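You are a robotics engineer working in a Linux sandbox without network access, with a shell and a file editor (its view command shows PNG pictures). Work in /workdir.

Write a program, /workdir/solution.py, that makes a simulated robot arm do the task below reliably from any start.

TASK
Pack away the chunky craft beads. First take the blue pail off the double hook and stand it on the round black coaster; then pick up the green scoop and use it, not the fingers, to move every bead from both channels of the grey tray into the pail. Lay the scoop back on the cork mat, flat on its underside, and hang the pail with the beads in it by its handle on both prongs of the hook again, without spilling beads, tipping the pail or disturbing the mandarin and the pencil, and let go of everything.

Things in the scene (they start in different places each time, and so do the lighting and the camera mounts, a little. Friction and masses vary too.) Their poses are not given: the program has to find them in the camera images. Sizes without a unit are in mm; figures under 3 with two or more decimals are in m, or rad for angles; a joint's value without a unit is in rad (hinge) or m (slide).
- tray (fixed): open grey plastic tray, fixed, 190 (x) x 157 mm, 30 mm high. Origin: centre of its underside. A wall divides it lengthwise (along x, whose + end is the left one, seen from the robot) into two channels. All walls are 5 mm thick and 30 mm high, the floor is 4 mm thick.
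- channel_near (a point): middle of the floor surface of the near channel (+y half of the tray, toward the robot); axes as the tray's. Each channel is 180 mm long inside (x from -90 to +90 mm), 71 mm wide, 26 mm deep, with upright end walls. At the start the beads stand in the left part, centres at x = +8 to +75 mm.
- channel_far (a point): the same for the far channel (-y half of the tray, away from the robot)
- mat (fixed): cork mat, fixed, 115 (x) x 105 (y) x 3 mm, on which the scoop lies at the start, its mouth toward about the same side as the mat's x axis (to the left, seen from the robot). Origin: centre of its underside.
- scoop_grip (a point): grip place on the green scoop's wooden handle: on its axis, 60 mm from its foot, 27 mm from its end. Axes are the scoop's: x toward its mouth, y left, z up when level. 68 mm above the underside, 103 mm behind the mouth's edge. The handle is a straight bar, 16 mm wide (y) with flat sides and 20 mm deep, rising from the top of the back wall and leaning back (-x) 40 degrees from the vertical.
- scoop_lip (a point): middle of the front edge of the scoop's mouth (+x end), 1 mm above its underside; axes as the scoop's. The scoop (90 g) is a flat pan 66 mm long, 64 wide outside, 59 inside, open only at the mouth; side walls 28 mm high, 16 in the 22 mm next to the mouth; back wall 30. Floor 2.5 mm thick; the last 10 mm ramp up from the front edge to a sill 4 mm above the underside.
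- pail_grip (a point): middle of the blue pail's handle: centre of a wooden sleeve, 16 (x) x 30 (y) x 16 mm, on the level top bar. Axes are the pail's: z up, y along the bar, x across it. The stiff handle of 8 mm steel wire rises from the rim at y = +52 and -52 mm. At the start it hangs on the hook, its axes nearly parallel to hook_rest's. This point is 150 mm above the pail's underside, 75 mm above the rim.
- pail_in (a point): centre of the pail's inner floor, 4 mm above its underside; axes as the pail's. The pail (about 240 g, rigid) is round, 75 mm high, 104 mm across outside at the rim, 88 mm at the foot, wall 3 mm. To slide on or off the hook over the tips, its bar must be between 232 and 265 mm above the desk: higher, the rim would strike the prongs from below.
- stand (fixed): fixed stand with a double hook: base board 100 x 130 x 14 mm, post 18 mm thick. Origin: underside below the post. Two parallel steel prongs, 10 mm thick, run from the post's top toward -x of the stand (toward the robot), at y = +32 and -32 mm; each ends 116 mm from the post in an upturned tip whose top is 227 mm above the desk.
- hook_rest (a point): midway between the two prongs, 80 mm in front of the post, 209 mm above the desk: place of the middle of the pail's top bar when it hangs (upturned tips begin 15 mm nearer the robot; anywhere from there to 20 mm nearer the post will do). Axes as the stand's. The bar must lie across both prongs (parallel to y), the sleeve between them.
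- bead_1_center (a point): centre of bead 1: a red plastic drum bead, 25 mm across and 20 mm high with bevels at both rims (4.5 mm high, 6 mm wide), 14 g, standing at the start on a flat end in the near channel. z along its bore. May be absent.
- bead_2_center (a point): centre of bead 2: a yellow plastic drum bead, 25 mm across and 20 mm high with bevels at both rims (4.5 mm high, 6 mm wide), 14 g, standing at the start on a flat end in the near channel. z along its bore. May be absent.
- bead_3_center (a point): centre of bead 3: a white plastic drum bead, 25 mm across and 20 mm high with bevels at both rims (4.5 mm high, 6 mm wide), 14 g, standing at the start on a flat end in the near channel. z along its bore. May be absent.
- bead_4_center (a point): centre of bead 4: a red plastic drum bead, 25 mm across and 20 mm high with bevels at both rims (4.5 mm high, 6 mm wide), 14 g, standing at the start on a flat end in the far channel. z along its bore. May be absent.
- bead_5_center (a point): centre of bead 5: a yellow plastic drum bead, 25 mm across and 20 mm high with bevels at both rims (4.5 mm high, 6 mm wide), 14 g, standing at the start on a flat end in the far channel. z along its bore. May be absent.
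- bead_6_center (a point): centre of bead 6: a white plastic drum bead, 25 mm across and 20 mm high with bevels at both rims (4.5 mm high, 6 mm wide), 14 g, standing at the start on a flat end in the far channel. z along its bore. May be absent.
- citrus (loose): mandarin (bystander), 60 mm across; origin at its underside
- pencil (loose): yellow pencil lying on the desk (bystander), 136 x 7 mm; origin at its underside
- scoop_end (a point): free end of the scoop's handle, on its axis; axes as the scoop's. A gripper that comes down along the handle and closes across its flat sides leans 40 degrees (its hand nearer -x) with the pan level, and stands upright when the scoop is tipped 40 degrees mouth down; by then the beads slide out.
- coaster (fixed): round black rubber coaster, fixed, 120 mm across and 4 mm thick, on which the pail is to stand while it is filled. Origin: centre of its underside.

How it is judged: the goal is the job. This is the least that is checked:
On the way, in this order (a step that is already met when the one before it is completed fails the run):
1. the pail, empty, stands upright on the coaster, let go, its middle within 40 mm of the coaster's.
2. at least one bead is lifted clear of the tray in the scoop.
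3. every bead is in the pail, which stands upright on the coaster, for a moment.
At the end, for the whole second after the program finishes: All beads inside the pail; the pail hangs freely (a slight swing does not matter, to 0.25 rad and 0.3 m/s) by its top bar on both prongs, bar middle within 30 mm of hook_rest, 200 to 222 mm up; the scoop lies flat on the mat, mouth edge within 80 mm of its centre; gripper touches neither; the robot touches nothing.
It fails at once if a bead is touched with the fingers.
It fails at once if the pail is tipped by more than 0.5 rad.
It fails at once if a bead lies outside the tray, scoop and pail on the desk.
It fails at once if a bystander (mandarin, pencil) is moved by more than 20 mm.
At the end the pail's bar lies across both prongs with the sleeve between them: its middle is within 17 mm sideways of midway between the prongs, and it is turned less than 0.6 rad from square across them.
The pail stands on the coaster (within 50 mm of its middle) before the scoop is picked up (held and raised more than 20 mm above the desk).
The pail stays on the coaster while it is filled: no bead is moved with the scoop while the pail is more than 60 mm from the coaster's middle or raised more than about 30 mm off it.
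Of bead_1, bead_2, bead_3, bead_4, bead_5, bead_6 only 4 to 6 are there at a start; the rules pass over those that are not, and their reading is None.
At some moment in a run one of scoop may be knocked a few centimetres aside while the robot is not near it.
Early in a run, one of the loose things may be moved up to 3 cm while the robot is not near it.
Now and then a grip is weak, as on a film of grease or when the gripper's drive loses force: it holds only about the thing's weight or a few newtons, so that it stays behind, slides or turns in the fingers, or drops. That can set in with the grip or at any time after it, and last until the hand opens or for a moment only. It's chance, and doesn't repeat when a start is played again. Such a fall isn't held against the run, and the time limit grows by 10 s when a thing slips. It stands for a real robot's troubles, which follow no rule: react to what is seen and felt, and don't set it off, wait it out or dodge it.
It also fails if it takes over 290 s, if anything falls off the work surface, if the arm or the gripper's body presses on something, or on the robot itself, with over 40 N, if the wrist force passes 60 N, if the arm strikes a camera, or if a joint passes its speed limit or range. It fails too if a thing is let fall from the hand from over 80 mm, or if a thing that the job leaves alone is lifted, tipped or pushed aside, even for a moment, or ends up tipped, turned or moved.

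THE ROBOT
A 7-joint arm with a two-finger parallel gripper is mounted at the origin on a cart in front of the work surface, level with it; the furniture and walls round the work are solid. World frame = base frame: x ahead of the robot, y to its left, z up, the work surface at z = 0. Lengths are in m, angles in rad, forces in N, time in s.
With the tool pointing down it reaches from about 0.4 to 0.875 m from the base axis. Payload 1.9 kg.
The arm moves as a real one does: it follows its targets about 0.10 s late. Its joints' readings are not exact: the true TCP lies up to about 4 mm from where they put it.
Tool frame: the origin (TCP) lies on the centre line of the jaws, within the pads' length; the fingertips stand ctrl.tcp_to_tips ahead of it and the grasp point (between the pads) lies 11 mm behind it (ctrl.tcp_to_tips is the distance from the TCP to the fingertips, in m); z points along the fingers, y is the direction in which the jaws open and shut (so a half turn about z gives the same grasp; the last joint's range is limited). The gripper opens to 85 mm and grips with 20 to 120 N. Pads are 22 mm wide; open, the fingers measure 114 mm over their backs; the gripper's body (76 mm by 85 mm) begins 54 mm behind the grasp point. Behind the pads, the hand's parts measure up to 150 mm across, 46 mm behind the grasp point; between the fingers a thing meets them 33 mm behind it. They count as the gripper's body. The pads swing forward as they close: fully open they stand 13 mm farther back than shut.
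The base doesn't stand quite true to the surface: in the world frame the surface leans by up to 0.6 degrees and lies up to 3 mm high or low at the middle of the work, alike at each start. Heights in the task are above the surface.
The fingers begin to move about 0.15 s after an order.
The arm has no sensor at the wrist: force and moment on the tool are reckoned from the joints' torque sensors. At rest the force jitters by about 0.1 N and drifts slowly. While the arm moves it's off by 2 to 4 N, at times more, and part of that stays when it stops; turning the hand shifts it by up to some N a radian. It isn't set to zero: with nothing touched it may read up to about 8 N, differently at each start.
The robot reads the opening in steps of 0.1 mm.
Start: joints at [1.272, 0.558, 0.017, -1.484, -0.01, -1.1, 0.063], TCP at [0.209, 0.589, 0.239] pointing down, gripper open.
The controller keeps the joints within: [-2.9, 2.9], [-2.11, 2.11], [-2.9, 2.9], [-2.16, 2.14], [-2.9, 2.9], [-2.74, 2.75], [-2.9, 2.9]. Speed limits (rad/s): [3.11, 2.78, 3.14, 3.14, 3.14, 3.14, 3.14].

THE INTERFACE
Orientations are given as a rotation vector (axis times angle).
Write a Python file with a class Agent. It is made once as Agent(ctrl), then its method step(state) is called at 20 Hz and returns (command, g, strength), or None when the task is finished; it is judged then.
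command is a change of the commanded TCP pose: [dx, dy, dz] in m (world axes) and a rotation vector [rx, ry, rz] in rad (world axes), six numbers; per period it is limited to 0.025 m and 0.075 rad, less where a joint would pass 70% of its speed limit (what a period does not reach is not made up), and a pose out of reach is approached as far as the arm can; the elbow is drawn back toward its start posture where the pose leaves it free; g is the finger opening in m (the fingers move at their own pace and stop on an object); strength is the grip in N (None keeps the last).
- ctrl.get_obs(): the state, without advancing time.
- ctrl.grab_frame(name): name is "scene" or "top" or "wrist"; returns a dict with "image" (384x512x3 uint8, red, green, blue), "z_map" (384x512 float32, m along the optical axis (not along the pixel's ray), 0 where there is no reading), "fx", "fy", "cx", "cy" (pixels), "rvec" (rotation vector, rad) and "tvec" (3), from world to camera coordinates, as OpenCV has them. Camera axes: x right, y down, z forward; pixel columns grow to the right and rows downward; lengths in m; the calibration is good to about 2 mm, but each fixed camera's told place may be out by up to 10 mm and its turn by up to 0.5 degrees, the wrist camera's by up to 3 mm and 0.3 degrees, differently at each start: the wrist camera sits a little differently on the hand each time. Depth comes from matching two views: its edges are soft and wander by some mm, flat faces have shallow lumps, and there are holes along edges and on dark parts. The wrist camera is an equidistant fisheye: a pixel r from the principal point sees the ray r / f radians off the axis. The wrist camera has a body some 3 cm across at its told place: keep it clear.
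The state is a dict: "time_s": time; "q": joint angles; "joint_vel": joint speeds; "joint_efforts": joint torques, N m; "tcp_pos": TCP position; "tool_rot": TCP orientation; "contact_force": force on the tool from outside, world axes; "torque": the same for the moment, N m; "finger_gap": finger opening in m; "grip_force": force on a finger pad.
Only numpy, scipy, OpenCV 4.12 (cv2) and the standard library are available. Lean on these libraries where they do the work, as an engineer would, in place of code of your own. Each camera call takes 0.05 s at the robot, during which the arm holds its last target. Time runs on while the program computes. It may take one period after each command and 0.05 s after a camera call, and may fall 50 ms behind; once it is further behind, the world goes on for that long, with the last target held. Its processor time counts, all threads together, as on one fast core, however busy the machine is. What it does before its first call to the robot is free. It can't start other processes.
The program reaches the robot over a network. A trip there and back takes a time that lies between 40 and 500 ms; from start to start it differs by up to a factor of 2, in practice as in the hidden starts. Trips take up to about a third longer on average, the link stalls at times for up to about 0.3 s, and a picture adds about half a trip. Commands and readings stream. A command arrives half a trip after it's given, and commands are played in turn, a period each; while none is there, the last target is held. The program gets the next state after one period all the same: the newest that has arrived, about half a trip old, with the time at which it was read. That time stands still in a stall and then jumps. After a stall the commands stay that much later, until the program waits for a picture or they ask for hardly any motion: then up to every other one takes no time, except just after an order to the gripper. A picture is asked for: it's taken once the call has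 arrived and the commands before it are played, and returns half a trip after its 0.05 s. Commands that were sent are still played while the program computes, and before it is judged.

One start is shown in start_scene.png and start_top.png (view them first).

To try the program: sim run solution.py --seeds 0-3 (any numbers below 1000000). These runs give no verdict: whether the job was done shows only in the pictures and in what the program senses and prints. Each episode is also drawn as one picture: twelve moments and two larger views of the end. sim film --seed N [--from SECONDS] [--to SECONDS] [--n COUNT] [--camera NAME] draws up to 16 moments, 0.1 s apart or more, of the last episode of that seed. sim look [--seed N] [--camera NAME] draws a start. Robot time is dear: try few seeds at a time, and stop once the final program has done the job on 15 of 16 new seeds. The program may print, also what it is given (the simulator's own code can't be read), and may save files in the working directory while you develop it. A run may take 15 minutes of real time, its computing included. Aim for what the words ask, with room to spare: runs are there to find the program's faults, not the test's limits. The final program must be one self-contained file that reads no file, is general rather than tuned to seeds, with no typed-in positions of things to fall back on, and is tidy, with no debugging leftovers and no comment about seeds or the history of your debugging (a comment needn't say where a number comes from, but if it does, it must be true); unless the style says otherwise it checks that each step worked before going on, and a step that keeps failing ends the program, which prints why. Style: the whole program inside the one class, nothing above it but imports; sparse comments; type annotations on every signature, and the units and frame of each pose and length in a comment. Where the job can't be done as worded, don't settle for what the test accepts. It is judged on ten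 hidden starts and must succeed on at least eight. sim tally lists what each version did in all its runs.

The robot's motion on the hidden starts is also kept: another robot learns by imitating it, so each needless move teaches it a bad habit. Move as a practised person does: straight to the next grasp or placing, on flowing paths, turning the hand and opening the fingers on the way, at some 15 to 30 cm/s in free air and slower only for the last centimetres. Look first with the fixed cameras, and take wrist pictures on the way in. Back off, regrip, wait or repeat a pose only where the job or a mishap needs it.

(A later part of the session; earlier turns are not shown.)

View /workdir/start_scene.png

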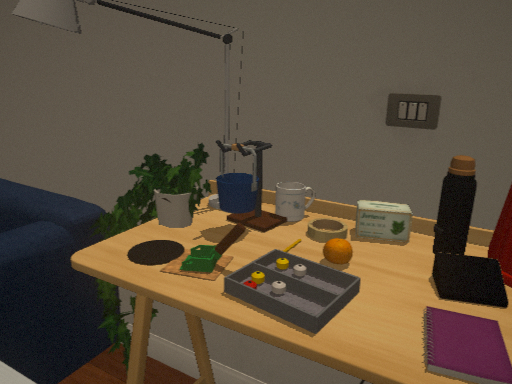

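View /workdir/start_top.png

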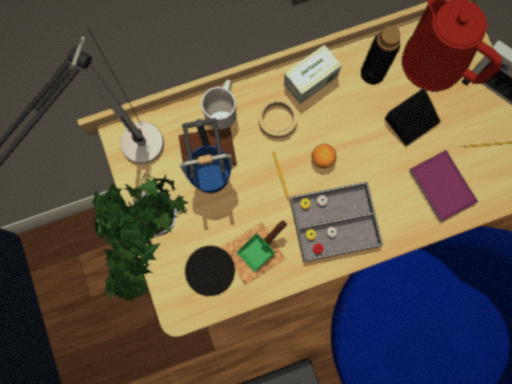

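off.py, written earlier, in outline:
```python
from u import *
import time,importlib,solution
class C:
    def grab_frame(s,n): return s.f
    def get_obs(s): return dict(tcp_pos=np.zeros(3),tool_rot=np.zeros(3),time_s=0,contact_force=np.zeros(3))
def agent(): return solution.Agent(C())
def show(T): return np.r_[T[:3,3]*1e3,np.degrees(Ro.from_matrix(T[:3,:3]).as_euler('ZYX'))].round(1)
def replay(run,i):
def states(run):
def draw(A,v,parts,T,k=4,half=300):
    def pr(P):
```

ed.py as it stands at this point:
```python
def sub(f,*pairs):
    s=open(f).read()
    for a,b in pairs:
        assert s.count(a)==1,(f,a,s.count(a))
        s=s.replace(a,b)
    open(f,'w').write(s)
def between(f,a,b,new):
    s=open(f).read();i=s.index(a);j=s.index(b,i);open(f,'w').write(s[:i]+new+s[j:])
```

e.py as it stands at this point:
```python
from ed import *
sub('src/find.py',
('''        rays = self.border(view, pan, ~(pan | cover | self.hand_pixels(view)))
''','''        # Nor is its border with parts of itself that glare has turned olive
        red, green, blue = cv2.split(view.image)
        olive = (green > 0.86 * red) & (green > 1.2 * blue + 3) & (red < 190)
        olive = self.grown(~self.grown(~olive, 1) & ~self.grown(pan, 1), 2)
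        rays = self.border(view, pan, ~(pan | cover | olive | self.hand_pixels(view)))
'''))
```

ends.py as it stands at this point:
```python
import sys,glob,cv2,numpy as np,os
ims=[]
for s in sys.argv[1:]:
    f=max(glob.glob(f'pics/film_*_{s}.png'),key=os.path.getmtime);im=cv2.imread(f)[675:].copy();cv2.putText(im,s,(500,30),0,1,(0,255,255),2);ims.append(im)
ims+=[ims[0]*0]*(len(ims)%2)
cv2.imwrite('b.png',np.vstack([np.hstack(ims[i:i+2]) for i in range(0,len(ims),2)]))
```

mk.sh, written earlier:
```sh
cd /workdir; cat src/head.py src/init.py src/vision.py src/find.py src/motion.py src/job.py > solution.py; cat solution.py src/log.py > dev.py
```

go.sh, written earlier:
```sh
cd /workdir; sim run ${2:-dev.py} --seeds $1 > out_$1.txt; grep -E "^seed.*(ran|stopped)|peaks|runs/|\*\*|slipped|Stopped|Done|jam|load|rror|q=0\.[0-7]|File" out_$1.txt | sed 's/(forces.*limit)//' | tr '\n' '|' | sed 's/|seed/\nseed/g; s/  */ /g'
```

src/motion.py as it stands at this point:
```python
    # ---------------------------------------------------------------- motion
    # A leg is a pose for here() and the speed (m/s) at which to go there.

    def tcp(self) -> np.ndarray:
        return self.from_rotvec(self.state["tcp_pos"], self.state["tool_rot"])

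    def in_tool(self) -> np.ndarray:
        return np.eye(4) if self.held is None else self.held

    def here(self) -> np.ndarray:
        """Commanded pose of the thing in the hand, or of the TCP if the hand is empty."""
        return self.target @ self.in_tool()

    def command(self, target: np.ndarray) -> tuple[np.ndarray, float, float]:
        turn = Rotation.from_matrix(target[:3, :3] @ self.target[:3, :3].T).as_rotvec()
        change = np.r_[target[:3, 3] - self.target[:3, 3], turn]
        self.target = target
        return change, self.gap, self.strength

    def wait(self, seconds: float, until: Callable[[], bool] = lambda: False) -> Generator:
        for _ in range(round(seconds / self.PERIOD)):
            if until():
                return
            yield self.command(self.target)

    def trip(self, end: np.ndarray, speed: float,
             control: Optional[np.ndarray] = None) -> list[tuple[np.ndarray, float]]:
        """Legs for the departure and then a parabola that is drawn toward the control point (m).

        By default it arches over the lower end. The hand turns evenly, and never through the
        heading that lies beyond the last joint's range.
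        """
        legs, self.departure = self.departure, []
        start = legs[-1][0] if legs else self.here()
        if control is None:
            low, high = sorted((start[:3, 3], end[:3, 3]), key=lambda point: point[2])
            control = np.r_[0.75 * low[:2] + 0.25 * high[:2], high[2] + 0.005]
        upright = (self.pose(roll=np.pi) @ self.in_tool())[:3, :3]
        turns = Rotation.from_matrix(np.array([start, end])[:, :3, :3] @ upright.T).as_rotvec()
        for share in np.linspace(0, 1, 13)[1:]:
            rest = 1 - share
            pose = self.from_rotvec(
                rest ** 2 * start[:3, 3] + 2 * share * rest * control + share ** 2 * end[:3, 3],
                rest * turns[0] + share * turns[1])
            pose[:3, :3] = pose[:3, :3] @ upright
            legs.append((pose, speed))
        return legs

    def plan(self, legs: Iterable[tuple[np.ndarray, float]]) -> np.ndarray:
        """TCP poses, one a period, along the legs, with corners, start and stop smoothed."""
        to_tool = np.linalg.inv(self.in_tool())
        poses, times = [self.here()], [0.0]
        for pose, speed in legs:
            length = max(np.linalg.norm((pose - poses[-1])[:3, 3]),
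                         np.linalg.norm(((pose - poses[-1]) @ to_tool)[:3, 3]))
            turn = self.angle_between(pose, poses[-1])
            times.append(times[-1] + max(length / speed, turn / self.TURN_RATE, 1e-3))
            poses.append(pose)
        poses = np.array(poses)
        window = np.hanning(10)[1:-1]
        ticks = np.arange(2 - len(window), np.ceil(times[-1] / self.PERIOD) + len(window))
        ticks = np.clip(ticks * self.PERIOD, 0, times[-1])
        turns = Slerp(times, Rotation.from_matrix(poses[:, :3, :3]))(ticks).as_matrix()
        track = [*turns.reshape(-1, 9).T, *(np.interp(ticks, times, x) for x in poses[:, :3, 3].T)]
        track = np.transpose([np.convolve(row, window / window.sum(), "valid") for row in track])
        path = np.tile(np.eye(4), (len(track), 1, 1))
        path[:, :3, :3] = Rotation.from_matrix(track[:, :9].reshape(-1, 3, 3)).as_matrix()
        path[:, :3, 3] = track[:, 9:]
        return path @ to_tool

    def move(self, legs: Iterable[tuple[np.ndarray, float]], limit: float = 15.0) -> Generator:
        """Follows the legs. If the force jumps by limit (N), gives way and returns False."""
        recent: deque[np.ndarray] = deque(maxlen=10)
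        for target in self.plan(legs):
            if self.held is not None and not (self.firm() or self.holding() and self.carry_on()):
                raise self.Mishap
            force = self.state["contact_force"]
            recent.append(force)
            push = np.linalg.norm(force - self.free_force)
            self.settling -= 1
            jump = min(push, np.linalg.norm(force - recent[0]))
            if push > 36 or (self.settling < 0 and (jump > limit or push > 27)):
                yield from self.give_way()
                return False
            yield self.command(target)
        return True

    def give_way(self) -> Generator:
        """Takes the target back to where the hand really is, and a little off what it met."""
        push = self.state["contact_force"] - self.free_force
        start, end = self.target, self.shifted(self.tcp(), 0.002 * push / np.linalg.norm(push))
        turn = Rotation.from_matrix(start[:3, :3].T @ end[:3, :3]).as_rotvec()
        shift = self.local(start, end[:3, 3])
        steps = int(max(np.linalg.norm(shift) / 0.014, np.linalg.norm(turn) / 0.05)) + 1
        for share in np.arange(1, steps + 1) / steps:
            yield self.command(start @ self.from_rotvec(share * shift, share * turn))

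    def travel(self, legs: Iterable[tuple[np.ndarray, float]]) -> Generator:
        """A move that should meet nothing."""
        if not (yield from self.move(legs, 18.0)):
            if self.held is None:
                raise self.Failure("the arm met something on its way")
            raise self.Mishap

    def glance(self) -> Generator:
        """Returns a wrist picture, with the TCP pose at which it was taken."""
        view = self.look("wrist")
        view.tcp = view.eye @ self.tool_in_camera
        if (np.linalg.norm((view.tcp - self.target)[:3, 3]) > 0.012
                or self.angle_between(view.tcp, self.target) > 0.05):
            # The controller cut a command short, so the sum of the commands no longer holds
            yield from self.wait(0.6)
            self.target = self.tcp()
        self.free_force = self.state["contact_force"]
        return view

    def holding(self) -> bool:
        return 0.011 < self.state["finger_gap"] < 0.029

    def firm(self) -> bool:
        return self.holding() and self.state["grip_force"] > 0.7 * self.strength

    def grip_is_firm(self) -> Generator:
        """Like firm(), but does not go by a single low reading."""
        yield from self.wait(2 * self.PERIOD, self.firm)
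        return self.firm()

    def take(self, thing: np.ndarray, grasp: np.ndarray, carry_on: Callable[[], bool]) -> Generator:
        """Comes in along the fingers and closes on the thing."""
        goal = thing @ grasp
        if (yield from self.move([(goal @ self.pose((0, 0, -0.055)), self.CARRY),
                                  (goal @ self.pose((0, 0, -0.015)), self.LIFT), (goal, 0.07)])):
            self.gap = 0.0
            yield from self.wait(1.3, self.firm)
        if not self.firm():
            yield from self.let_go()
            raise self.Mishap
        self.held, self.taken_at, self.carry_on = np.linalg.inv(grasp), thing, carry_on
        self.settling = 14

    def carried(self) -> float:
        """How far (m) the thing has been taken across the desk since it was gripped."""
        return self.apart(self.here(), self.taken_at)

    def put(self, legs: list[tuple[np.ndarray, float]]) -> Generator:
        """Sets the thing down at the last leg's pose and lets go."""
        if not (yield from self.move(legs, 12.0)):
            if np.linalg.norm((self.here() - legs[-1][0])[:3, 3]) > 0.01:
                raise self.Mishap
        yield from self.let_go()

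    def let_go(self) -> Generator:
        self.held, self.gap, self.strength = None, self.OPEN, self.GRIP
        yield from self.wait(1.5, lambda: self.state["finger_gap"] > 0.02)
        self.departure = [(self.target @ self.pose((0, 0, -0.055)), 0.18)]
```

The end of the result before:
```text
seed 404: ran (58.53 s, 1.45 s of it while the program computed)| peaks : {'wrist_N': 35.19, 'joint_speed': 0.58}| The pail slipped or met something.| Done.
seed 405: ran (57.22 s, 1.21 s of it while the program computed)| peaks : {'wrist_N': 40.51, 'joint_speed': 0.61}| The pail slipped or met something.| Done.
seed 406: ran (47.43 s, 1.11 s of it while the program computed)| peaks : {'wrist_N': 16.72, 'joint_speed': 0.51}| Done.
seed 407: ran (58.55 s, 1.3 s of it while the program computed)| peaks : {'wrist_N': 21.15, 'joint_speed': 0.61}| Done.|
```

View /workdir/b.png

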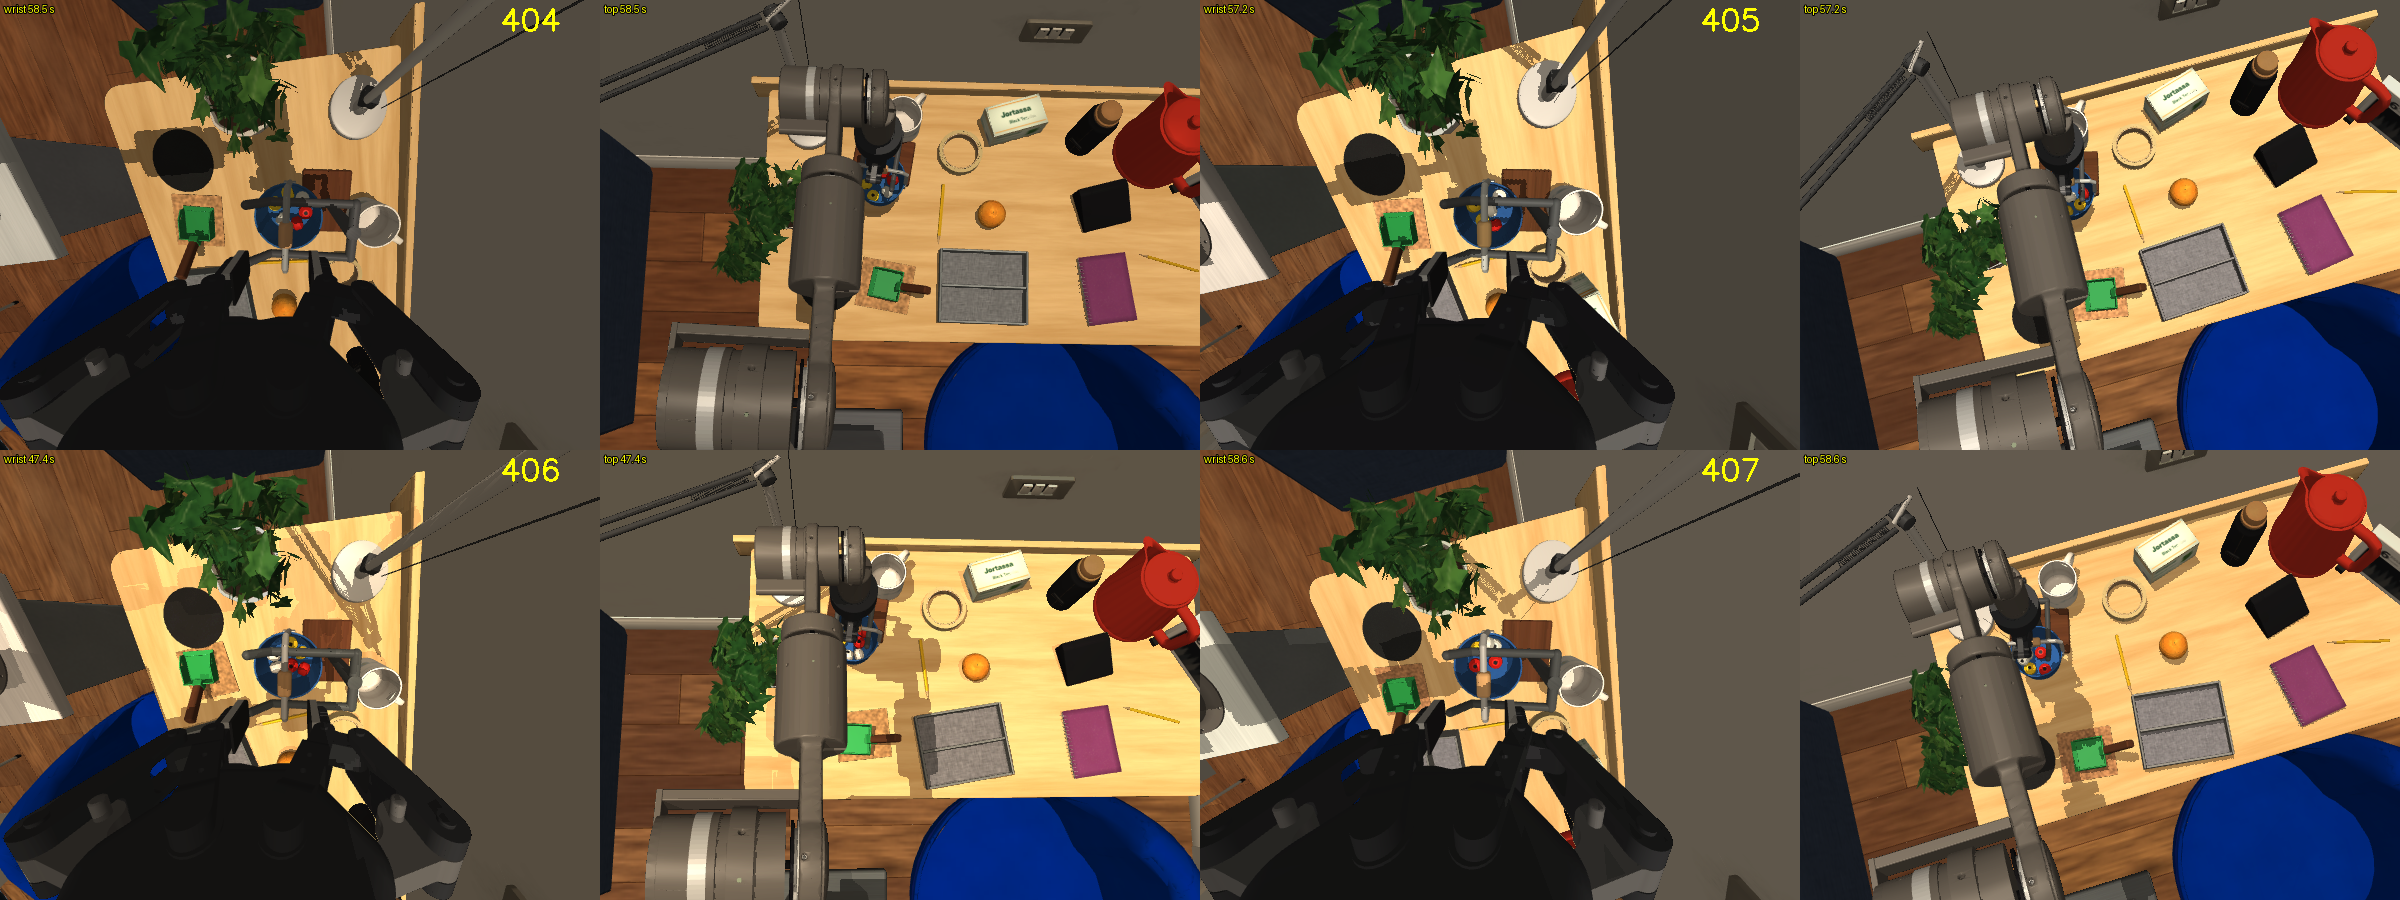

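```bash
cd /workdir && sh go.sh 405; echo; python3 - <<'EOF'
from off import *
import os
for run in sorted(os.listdir('runs'))[4:]:
    L=states(run);out=[]
    for k in range(1,len(L)):
        if L[k][2] is not None and L[k-1][2] is None:
            f0=L[k-4][0]['contact_force'];out.append(('P' if abs(L[k][2][2,3])<.03 else 'S')+str(int(max(np.linalg.norm(l[0]['contact_force']-f0) for l in L[k:k+12]))))
    print(run,*out,end=' | ')
EOF
```

```text
seed 405: ran (57.51 s, 1.38 s of it while the program computed)| peaks : {'wrist_N': 40.94, 'joint_speed': 0.61}| /workdir/runs/031| 17.2 held True load 0 [464.8 -329.0 55.0 92.6 12.6 -0.2] d=[-4.0 -0.6 1.9 -0.0 0.2 0.0] q=1.00| 21.4 held True load 3 [458.0 -226.2 52.5 92.9 -12.0 0.0] d=[-1.2 -0.2 -0.4 0.1 0.6 -0.1] q=1.00| 24.5 held True load 0 [503.9 26.9 70.6 89.8 50.9 -0.8] d=[0.0 0.0 0.0 0.0 0.0 -0.0] q=1.00| 26.9 held True load 0 [533.8 -316.6 43.5 92.7 11.5 1.1] d=[0.5 -0.4 1.6 -0.1 -0.4 0.0] q=1.00| 31.0 held True load 2 [534.5 -223.1 53.0 92.7 -12.2 0.1] d=[-0.9 -0.1 0.0 -0.1 0.4 -0.1] q=1.00| 34.2 held True load 0 [505.8 25.4 71.3 89.5 50.6 -0.9] d=[0.0 0.0 -0.0 -0.0 0.0 0.0] q=1.00| ** bump 50.1583 [-4.5 1.3 37.1]| The pail slipped or met something.| Done.|
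004 P14 | 005 P12 S15 S21 P6 S5 | 006 P13 S9 P5 | 007 P11 S14 P11 | 008 P17 S16 P16 | 009 P11 S12 S15 P5 | 010 P13 S11 S9 P14 | 011 P13 S16 S13 P14 | 012 P15 S14 P5 S7 S8 | 013 P15 S12 S15 P14 | 014 P11 S13 S5 S7 P5 | 015 P17 P6 S13 P29 S19 | 016 P16 S13 | 017 P11 S13 | 018 P17 S11 P12 P10 | 019 P17 S14 S11 | 020 P12 S12 S5 S11 S5 P5 | 021 P16 S12 S4 P14 | 022 P7 S10 P19 S21 S23 | 023 P14 S16 P13 S15 | 024 P16 S11 S25 P36 | 025 P8 S13 S8 P19 | 026 P7 S18 P6 | 027 P15 S11 S14 P8 | 028 P15 S13 P11 S3 S20 | 029 P11 S17 S5 P7 | 030 P7 S12 P20 | 031 P6 S13 S10 P41 |
```

```bash
cd /workdir && grep pail out_405.txt; python3 - <<'EOF'
from off import *
for run in ('031','024','015','027','029','030'):
  L=states(run)
  ks=[k for k in range(1,len(L)) if L[k][2] is not None and L[k-1][2] is None and abs(L[k][2][2,3])<.03 and L[k][1][2,3]<.16]
  for k in ks:
    print(run);A=agent();R=L[k][1]
    for l in L[k-4:k+(10 if run=='031' else 4)]:
        T=A.from_rotvec(l[0]['tcp_pos'],l[0]['tool_rot'])
        print(f"{l[0]['time_s']:.2f} {(A.local(L[k-1][1],T[:3,3])*1e3).round(1)} gap {l[0]['finger_gap']*1e3:.1f} gf {l[0]['grip_force']:.0f} F {((l[0]['contact_force']-L[k-5][0]['contact_force'])@R[:3,:3]).round(1)} M {((l[0]['torque']-L[k-5][0]['torque'])@R[:3,:3]).round(2)}")
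EOF
```

```text
    4.6 find_pail [708.6 -97.3 200.2 -10.5 -0.1 0.4] d=[0.1 13.9 -8.8 -10.5 -0.1 0.4] q=0.85
    39.2 find_pail [497.1 24.6 155.9 -87.9 -0.1 -0.4] d=[8.6 -4.2 4.6 1.8 0.9 0.3] q=0.99
    48.2 find_pail [498.0 25.1 155.4 -88.4 -0.0 -0.8] d=[-0.4 1.0 -0.4 -0.4 0.0 -0.4] q=0.97
    The pail slipped or met something.
    55.8 find_pail [716.3 -101.9 207.0 -9.7 1.8 0.0] d=[5.4 -0.2 2.7 2.9 1.8 0.0] q=0.85
031
49.75 [ 0.3 -0.3 -0.8] gap 41.3 gf 0 F [ 0.4 -0.  -0.1] M [ 0.06 -0.05  0.06]
49.79 [ 0.2 -0.4 -0.6] gap 35.2 gf 0 F [ 0.2  0.2 -0.2] M [ 0.08 -0.03  0.02]
49.84 [ 0.1 -0.5 -0.5] gap 27.8 gf 0 F [0.4 0.5 0.1] M [ 0.1  -0.05  0.05]
49.91 [ 0.  -0.7 -0.3] gap 17.7 gf 0 F [0.5 0.4 0.1] M [ 0.05 -0.08  0.11]
49.96 [ 0.2 -0.6 -0.4] gap 14.9 gf 79 F [ -2.3  -0.6 -25.5] M [ 0.18 -0.63  0.13]
49.99 [ 0.2 -0.6 -0.4] gap 14.9 gf 79 F [ -3.   -1.7 -25.1] M [ 0.37 -0.64  0.11]
50.06 [ 0.2 -0.6 -0.4] gap 14.9 gf 79 F [ -4.7  -0.6 -29.4] M [ 0.16 -0.89  0.08]
50.11 [ 0.2 -0.6 -0.4] gap 14.9 gf 80 F [ -5.9  -0.5 -33.3] M [ 0.13 -1.09  0.04]
50.16 [ 0.3 -0.7 -0.4] gap 14.9 gf 80 F [ -7.2  -0.5 -37.2] M [ 0.08 -1.24 -0.01]
50.21 [ 0.3 -0.7 -0.4] gap 14.9 gf 81 F [ -8.3  -0.4 -41.2] M [ 0.05 -1.41 -0.05]
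50.58 [ 0.3 -2.4 -2. ] gap 14.9 gf 77 F [-0.3  0.6  6.2] M [-0.21  0.13 -0.1 ]
50.64 [ 0.4 -1.9 -2.1] gap 14.9 gf 77 F [-0.3  1.2  5.2] M [-0.21  0.06 -0.08]
50.67 [ 0.4 -1.8 -2.1] gap 14.9 gf 77 F [-0.2  1.4  5.5] M [-0.2   0.09 -0.11]
50.74 [ 0.5 -1.6 -2.3] gap 14.9 gf 77 F [-0.3  1.3  5.7] M [-0.22  0.09 -0.11]
024
48.93 [ 0.2 -0.7 -0.5] gap 37.7 gf 0 F [0.4 0.1 0.6] M [ 0.11 -0.1  -0.04]
48.97 [ 0.1 -0.8 -0.3] gap 32.7 gf 0 F [-0.   0.3  0.3] M [ 0.1  -0.01  0.02]
49.03 [-0.  -1.  -0.1] gap 22.7 gf 0 F [-0.4  0.4  0.6] M [0.17 0.02 0.06]
49.03 [-0.  -1.  -0.1] gap 22.7 gf 0 F [-0.4  0.4  0.6] M [0.17 0.02 0.06]
49.12 [ 0.1 -1.  -0.1] gap 15.0 gf 77 F [ -4.8  -0.6 -26. ] M [ 0.36 -0.75 -0.04]
49.19 [ 0.1 -1.  -0.1] gap 15.0 gf 78 F [ -6.3  -0.5 -29.2] M [ 0.16 -0.95 -0.05]
49.24 [ 0.1 -1.  -0.1] gap 15.0 gf 78 F [ -7.2  -0.7 -32.7] M [ 0.09 -1.12 -0.12]
49.28 [ 0.2 -1.  -0.1] gap 15.0 gf 78 F [ -7.9  -0.6 -35.3] M [ 0.04 -1.24 -0.11]
015
13.51 [ 0.8 -0.2 -1.2] gap 29.0 gf 0 F [-0.   0.2 -0.1] M [ 0.01  0.01 -0.01]
13.51 [ 0.8 -0.2 -1.2] gap 29.0 gf 0 F [-0.   0.2 -0.1] M [ 0.01  0.01 -0.01]
13.51 [ 0.8 -0.2 -1.2] gap 29.0 gf 0 F [-0.   0.2 -0.1] M [ 0.01  0.01 -0.01]
13.51 [ 0.8 -0.2 -1.2] gap 29.0 gf 0 F [-0.   0.2 -0.1] M [ 0.01  0.01 -0.01]
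13.74 [ 0.8 -0.1 -1.3] gap 14.8 gf 77 F [-0.1  0.5 -4.6] M [-0.09 -0.01 -0.03]
13.78 [ 0.8 -0.1 -1.3] gap 14.8 gf 77 F [-0.2  0.4 -4.5] M [-0.09 -0.01 -0.03]
13.84 [ 0.8 -0.1 -1.3] gap 14.8 gf 77 F [-0.1  0.4 -4.5] M [-0.08 -0.02 -0.02]
13.89 [ 0.8 -0.1 -1.3] gap 14.8 gf 77 F [-0.2  0.4 -4.4] M [-0.08 -0.01 -0.03]
015
47.04 [ 0.4  0.  -0.8] gap 38.9 gf 0 F [0.2 0.2 0.1] M [-0.   -0.01 -0.02]
47.09 [ 0.3 -0.1 -0.7] gap 31.5 gf 0 F [-0.2  0.7  0.5] M [ 0.01  0.07 -0.1 ]
47.14 [ 0.2 -0.3 -0.5] gap 23.9 gf 0 F [-0.6  0.7  0.7] M [-0.    0.09 -0.1 ]
47.17 [ 0.1 -0.3 -0.4] gap 20.2 gf 0 F [-0.6  0.7  0.7] M [-0.01  0.09 -0.11]
47.23 [ 0.2 -0.3 -0.5] gap 14.9 gf 78 F [ -2.6   3.1 -14.1] M [-0.06 -0.03 -0.09]
47.26 [ 0.2 -0.1 -0.4] gap 14.9 gf 78 F [ -2.6   3.1 -13.3] M [ 0.03 -0.01 -0.1 ]
47.33 [ 0.2 -0.  -0.4] gap 14.9 gf 78 F [ -2.5   3.  -16.6] M [-0.06 -0.1  -0.1 ]
47.37 [ 0.3  0.  -0.4] gap 14.9 gf 78 F [ -2.9   3.7 -18.9] M [-0.18 -0.15 -0.13]
027
63.64 [-0.4 -1.2  1.1] gap 37.7 gf 0 F [-0.1  0.1  0.4] M [-0.08 -0.09  0.1 ]
63.69 [-0.4 -0.8  1.3] gap 30.3 gf 0 F [-0.5  0.5  0.4] M [-0.12 -0.14  0.13]
63.72 [-0.4 -0.6  1.4] gap 26.5 gf 0 F [-0.4  0.5  0.1] M [-0.09 -0.09  0.1 ]
63.75 [-0.4 -0.5  1.5] gap 21.5 gf 0 F [-0.6 -0.   0. ] M [ 0.   -0.11 -0.03]
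63.83 [-0.3 -0.2  1.5] gap 15.1 gf 76 F [-2.8 -1.2 -7.1] M [ 0.18 -0.43  0.02]
63.88 [-0.2 -0.2  1.4] gap 15.1 gf 76 F [-0.3 -0.3  1.9] M [-0.03 -0.05 -0.06]
63.93 [-0.3 -0.2  1.5] gap 15.1 gf 77 F [-1.3 -1.5 -2.8] M [ 0.24 -0.16 -0.09]
63.98 [-0.4 -0.2  1.4] gap 15.1 gf 76 F [-0.4 -0.7  3. ] M [ 0.12  0.01 -0.09]
029
53.25 [-0.2 -1.2 -0.2] gap 38.9 gf 0 F [ 0.2  0.1 -0.2] M [0.05 0.02 0.02]
53.29 [-0.3 -1.3  0.1] gap 32.7 gf 0 F [ 0.4 -0.  -0.2] M [ 0.04 -0.    0.09]
53.36 [-0.5 -1.6  0.4] gap 22.7 gf 0 F [ 0.5  1.1 -0.9] M [-0.17 -0.01  0.06]
53.39 [-0.5 -1.3  0.5] gap 17.7 gf 0 F [ 0.4  1.2 -1. ] M [-0.2   0.    0.07]
53.46 [-0.3 -0.5  0.5] gap 15.1 gf 78 F [ 0.   0.9 -3.9] M [-0.36 -0.01 -0.04]
53.51 [-0.3 -0.2  0.6] gap 15.1 gf 78 F [-0.2  1.4 -7. ] M [-0.4  -0.03 -0.08]
53.54 [-0.3 -0.2  0.6] gap 15.1 gf 79 F [-0.4  1.5 -7.3] M [-0.42 -0.08 -0.08]
53.61 [-0.3 -0.2  0.6] gap 15.1 gf 78 F [-0.5  1.3 -5.3] M [-0.43  0.   -0.12]
030
38.99 [ 0.2 -0.7 -0.5] gap 45.5 gf 0 F [-0.1 -0.2  0.2] M [0.02 0.03 0.05]
39.05 [ 0.  -0.9 -0.2] gap 37.7 gf 0 F [-0.2 -0.3 -0.7] M [ 0.   -0.11  0.05]
39.11 [-0.2 -1.2  0.1] gap 29.0 gf 0 F [-0.5 -0.4 -0.5] M [ 0.02 -0.11  0.06]
39.15 [-0.3 -1.4  0.3] gap 22.7 gf 0 F [-0.5 -0.2 -0.3] M [ 0.   -0.07  0.03]
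39.21 [-0.4 -1.6  0.4] gap 15.1 gf 78 F [ -7.4   0.7 -18.7] M [-0.22 -1.03 -0.05]
39.25 [-0.2 -1.3  0.4] gap 15.0 gf 76 F [ -4.7  -2.8 -16.8] M [ 0.42 -0.92  0.02]
39.30 [-0.1 -1.3  0.3] gap 15.0 gf 76 F [ -4.4  -2.2 -14.7] M [ 0.25 -0.94  0.03]
39.35 [ 0.  -1.3  0.3] gap 15.0 gf 76 F [ -4.7  -1.7 -13.8] M [ 0.21 -0.92  0.01]
```

```bash
cd /workdir && cat > e.py <<'EOF'
from ed import *
sub('src/motion.py',
('''            yield from self.wait(1.3, self.firm)
''','''            yield from self.wait(0.2)
            for _ in range(7):  # the pads push down as they tighten, so rise as they meet
                yield self.command(self.shifted(self.target, (0, 0, 0.0005)))
            yield from self.wait(0.75, self.firm)
'''))
EOF
python3 e.py; sh mk.sh; sh go.sh 405; echo; python3 - <<'EOF'
from off import *
L=states('032');A=agent()
for k in [k for k in range(1,len(L)) if L[k][2] is not None and L[k-1][2] is None]:
    print()
    for l in L[k-5:k+7]:
        print(f"{l[0]['time_s']:.2f} z {(l[0]['tcp_pos'][2]-L[k-16][1][2,3])*1e3:.1f} gap {l[0]['finger_gap']*1e3:.1f} Fz {(l[0]['contact_force']-L[k-6][0]['contact_force'])[2]:.0f}",end=' | ')
EOF
```

```text
seed 405: ran (57.01 s, 1.69 s of it while the program computed)| peaks : {'wrist_N': 11.5, 'joint_speed': 0.6}| /workdir/runs/032| 17.2 held True load 0 [465.9 -327.6 56.6 92.5 12.5 -0.3] d=[-3.6 -0.6 2.3 -0.0 -0.0 0.0] q=1.00| 21.4 held True load 3 [457.9 -226.6 52.4 92.9 -11.8 0.1] d=[-1.5 -0.2 -0.5 0.1 0.8 -0.0] q=1.00| 24.5 held True load 0 [499.5 19.1 69.4 89.8 50.8 -0.7] d=[0.0 0.0 -0.0 0.0 0.0 -0.0] q=1.00| 26.8 held True load 0 [533.0 -316.6 43.2 92.6 11.5 1.1] d=[0.3 -0.4 1.7 -0.1 -0.5 0.0] q=1.00| 30.9 held True load 2 [534.4 -222.6 53.1 92.7 -12.5 0.1] d=[-0.3 -0.1 0.0 -0.1 0.1 -0.1] q=1.00| 34.0 held True load 0 [501.2 17.0 69.1 89.6 51.0 -0.7] d=[-0.0 -0.0 -0.0 -0.0 0.0 -0.0] q=1.00| Done.|

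6.18 z -0.7 gap 46.0 Fz 1 | 6.25 z -1.2 gap 41.3 Fz 1 | 6.30 z -1.5 gap 34.0 Fz -0 | 6.35 z -1.7 gap 26.5 Fz -0 | 6.40 z -1.9 gap 19.0 Fz -1 | 6.44 z -1.9 gap 15.1 Fz 2 | 6.50 z -1.5 gap 15.1 Fz -4 | 6.55 z -0.9 gap 15.1 Fz -4 | 6.60 z 0.1 gap 15.1 Fz -4 | 6.65 z 1.2 gap 15.1 Fz -5 | 6.69 z 2.0 gap 15.1 Fz -4 | 6.75 z 3.0 gap 15.1 Fz -4 | 
14.93 z 0.7 gap 46.0 Fz 0 | 14.97 z 0.7 gap 44.6 Fz -0 | 15.03 z 0.8 gap 36.5 Fz 0 | 15.07 z 0.8 gap 30.3 Fz -0 | 15.13 z 0.6 gap 20.2 Fz 0 | 15.18 z 0.5 gap 15.1 Fz 5 | 15.23 z 0.5 gap 15.1 Fz 6 | 15.29 z 0.5 gap 15.1 Fz 5 | 15.33 z 0.6 gap 15.1 Fz 4 | 15.39 z 0.7 gap 15.1 Fz 1 | 15.43 z 0.9 gap 15.1 Fz -1 | 15.48 z 1.3 gap 15.1 Fz -1 | 
43.17 z 0.5 gap 46.0 Fz 0 | 43.22 z 0.4 gap 41.3 Fz 0 | 43.26 z 0.4 gap 35.2 Fz 0 | 43.28 z 0.4 gap 31.5 Fz -0 | 43.36 z 0.4 gap 20.2 Fz -0 | 43.42 z 0.4 gap 15.1 Fz 3 | 43.46 z 0.4 gap 15.1 Fz 3 | 43.52 z 0.4 gap 15.1 Fz 4 | 43.56 z 0.4 gap 15.1 Fz 0 | 43.61 z 0.6 gap 15.1 Fz -1 | 43.65 z 0.7 gap 15.1 Fz -2 | 43.70 z 0.8 gap 15.1 Fz -1 | 
49.54 z -0.0 gap 46.0 Fz 0 | 49.58 z -0.1 gap 41.3 Fz 0 | 49.64 z -0.3 gap 32.7 Fz 0 | 49.69 z -0.4 gap 25.2 Fz -0 | 49.73 z -0.4 gap 19.0 Fz -0 | 49.78 z -0.3 gap 14.9 Fz 17 | 49.83 z -0.3 gap 14.9 Fz 9 | 49.88 z -0.3 gap 14.9 Fz 1 | 49.94 z -0.1 gap 14.9 Fz -4 | 49.98 z 0.3 gap 14.9 Fz -4 | 50.02 z 0.8 gap 14.9 Fz -4 | 50.09 z 1.6 gap 14.9 Fz -6 |
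```

```bash
cd /workdir && python3 - <<'EOF'
import ast,re
s=open('solution.py').read();t=ast.parse(s)
print([type(n).__name__ for n in t.body])
for n in ast.walk(t):
    if isinstance(n,ast.FunctionDef):
        if n.returns is None or any(a.annotation is None for a in n.args.args if a.arg!='self'): print('unannotated',n.name)
        if len(re.findall(r'\b'+n.name+r'\b',s))<2: print('unused',n.name)
    if isinstance(n,(ast.Import,ast.ImportFrom)):
        for a in n.names:
            x=a.asname or a.name
            if len(re.findall(r'\b'+x+r'\b',s))<2: print('unused import',x)
for c in set(re.findall(r'\b[A-Z_]{4,}\b',s)):
    if s.count(c)<2 and 'cv2.'+c not in s: print('const',c)
print(re.findall(r'print\(.*|seed|open\(',s), max(map(len,s.splitlines())))
EOF
md5sum solution.py; sh go.sh 500-503 solution.py; python3 ends.py 500 501 502 503
```

View /workdir/b.png

```text
['Import', 'ImportFrom', 'ImportFrom', 'ImportFrom', 'ImportFrom', 'Import', 'Import', 'ImportFrom', 'ImportFrom', 'ImportFrom', 'ClassDef']
unused __init__
['print(f"Stopped: {reason}.")', 'print("Done.")', 'print("The pail slipped or met something.")', 'print("The scoop slipped or met something.")'] 100
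4d4c9a187341f94ca0f226b98334790d  solution.py
seed 500: ran (49.03 s, 1.22 s of it while the program computed)| peaks : {'wrist_N': 9.35, 'joint_speed': 0.51}| Done.
seed 501: ran (60.48 s, 1.32 s of it while the program computed)| peaks : {'wrist_N': 5.95, 'joint_speed': 0.54}| The pail slipped or met something.| Done.
seed 502: ran (67.4 s, 1.38 s of it while the program computed)| peaks : {'wrist_N': 8.71, 'joint_speed': 0.56}| The scoop slipped or met something.| The scoop slipped or met something.| Done.
seed 503: ran (47.66 s, 1.09 s of it while the program computed)| peaks : {'wrist_N': 5.07, 'joint_speed': 0.51}| Done.|
```

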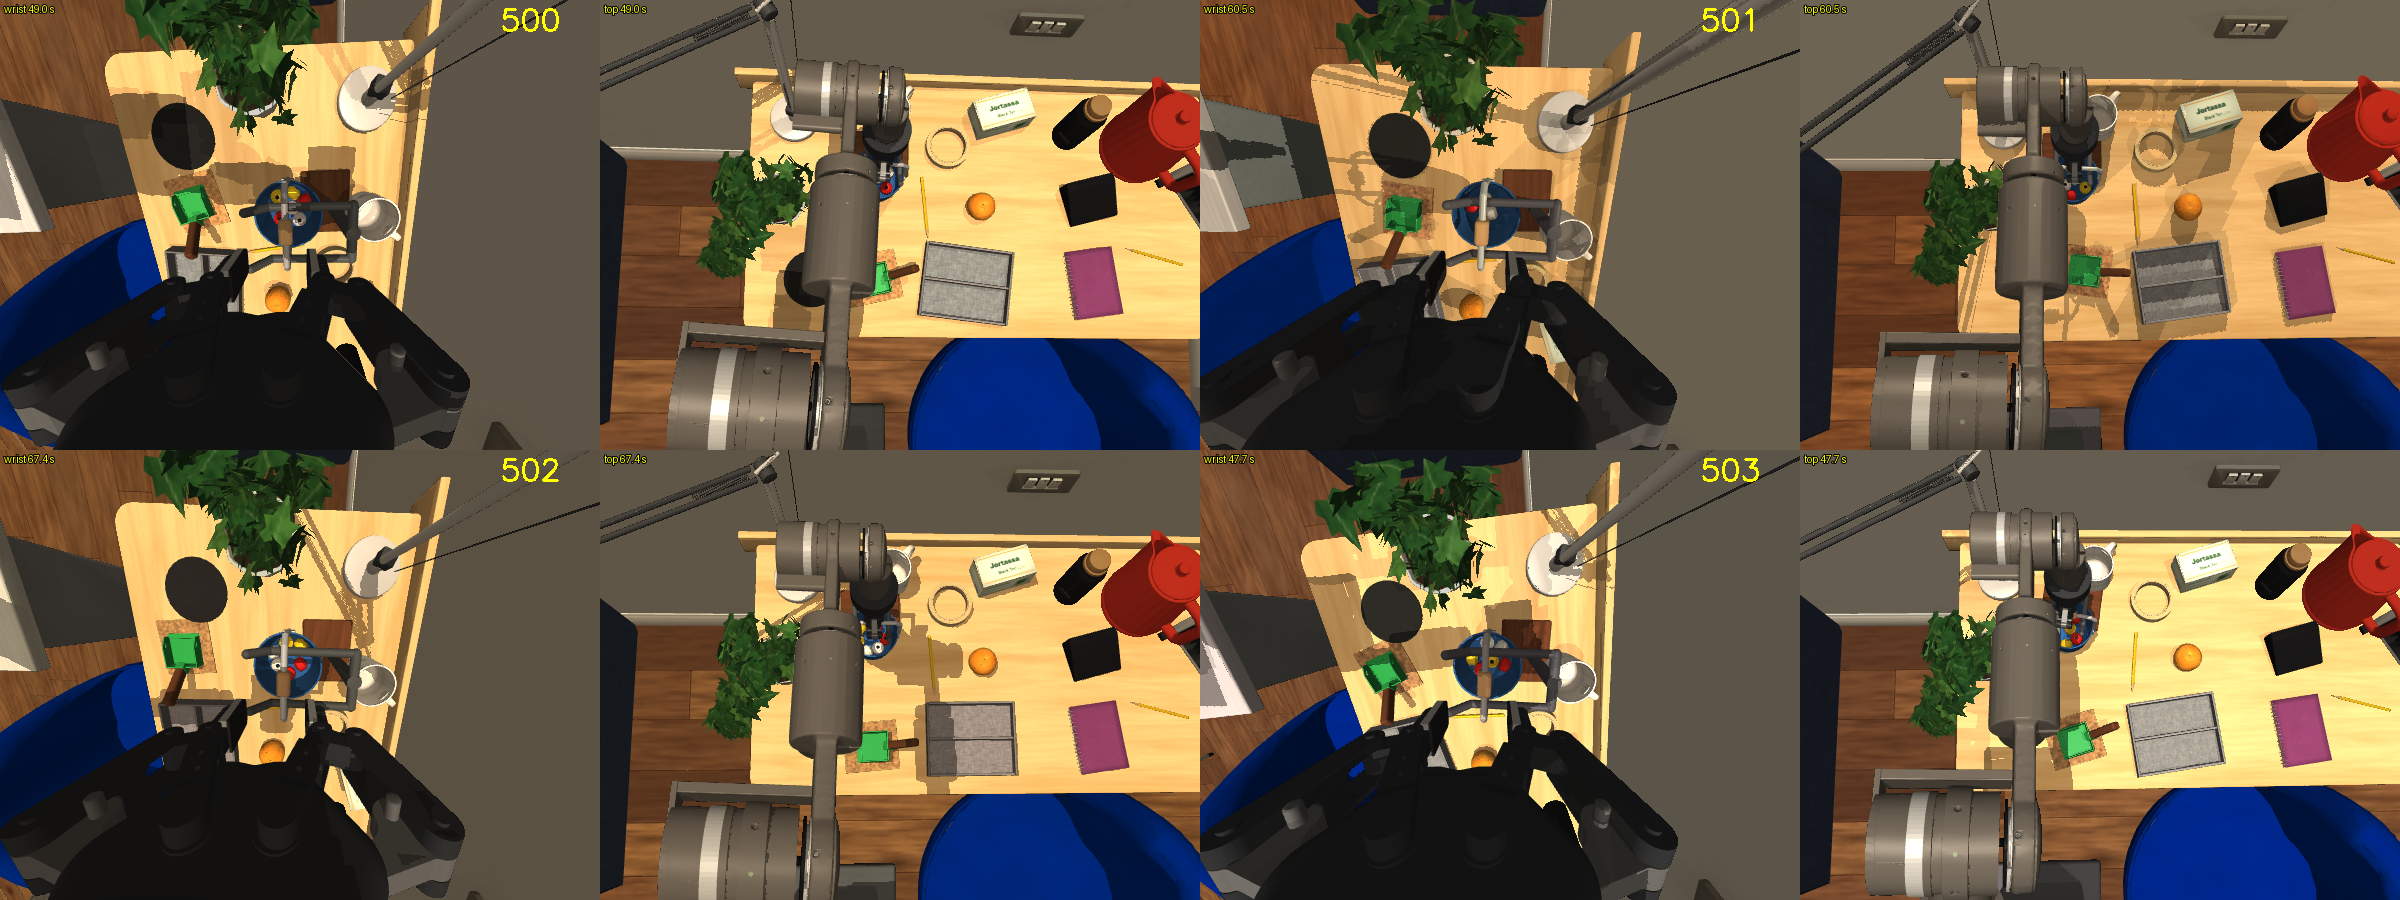

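```bash
cd /workdir && sh go.sh 504-507 solution.py; python3 ends.py 504 505 506 507
```

View /workdir/b.png

```text
seed 504: ran (58.67 s, 1.32 s of it while the program computed)| peaks : {'wrist_N': 5.69, 'joint_speed': 0.52}| Done.
seed 505: ran (56.52 s, 1.3 s of it while the program computed)| peaks : {'wrist_N': 7.08, 'joint_speed': 0.52}| Done.
seed 506: ran (51.34 s, 1.16 s of it while the program computed)| peaks : {'wrist_N': 4.58, 'joint_speed': 0.52}| Done.
seed 507: ran (65.48 s, 1.35 s of it while the program computed)| peaks : {'wrist_N': 11.16, 'joint_speed': 0.56}| The pail slipped or met something.| Done.|
```

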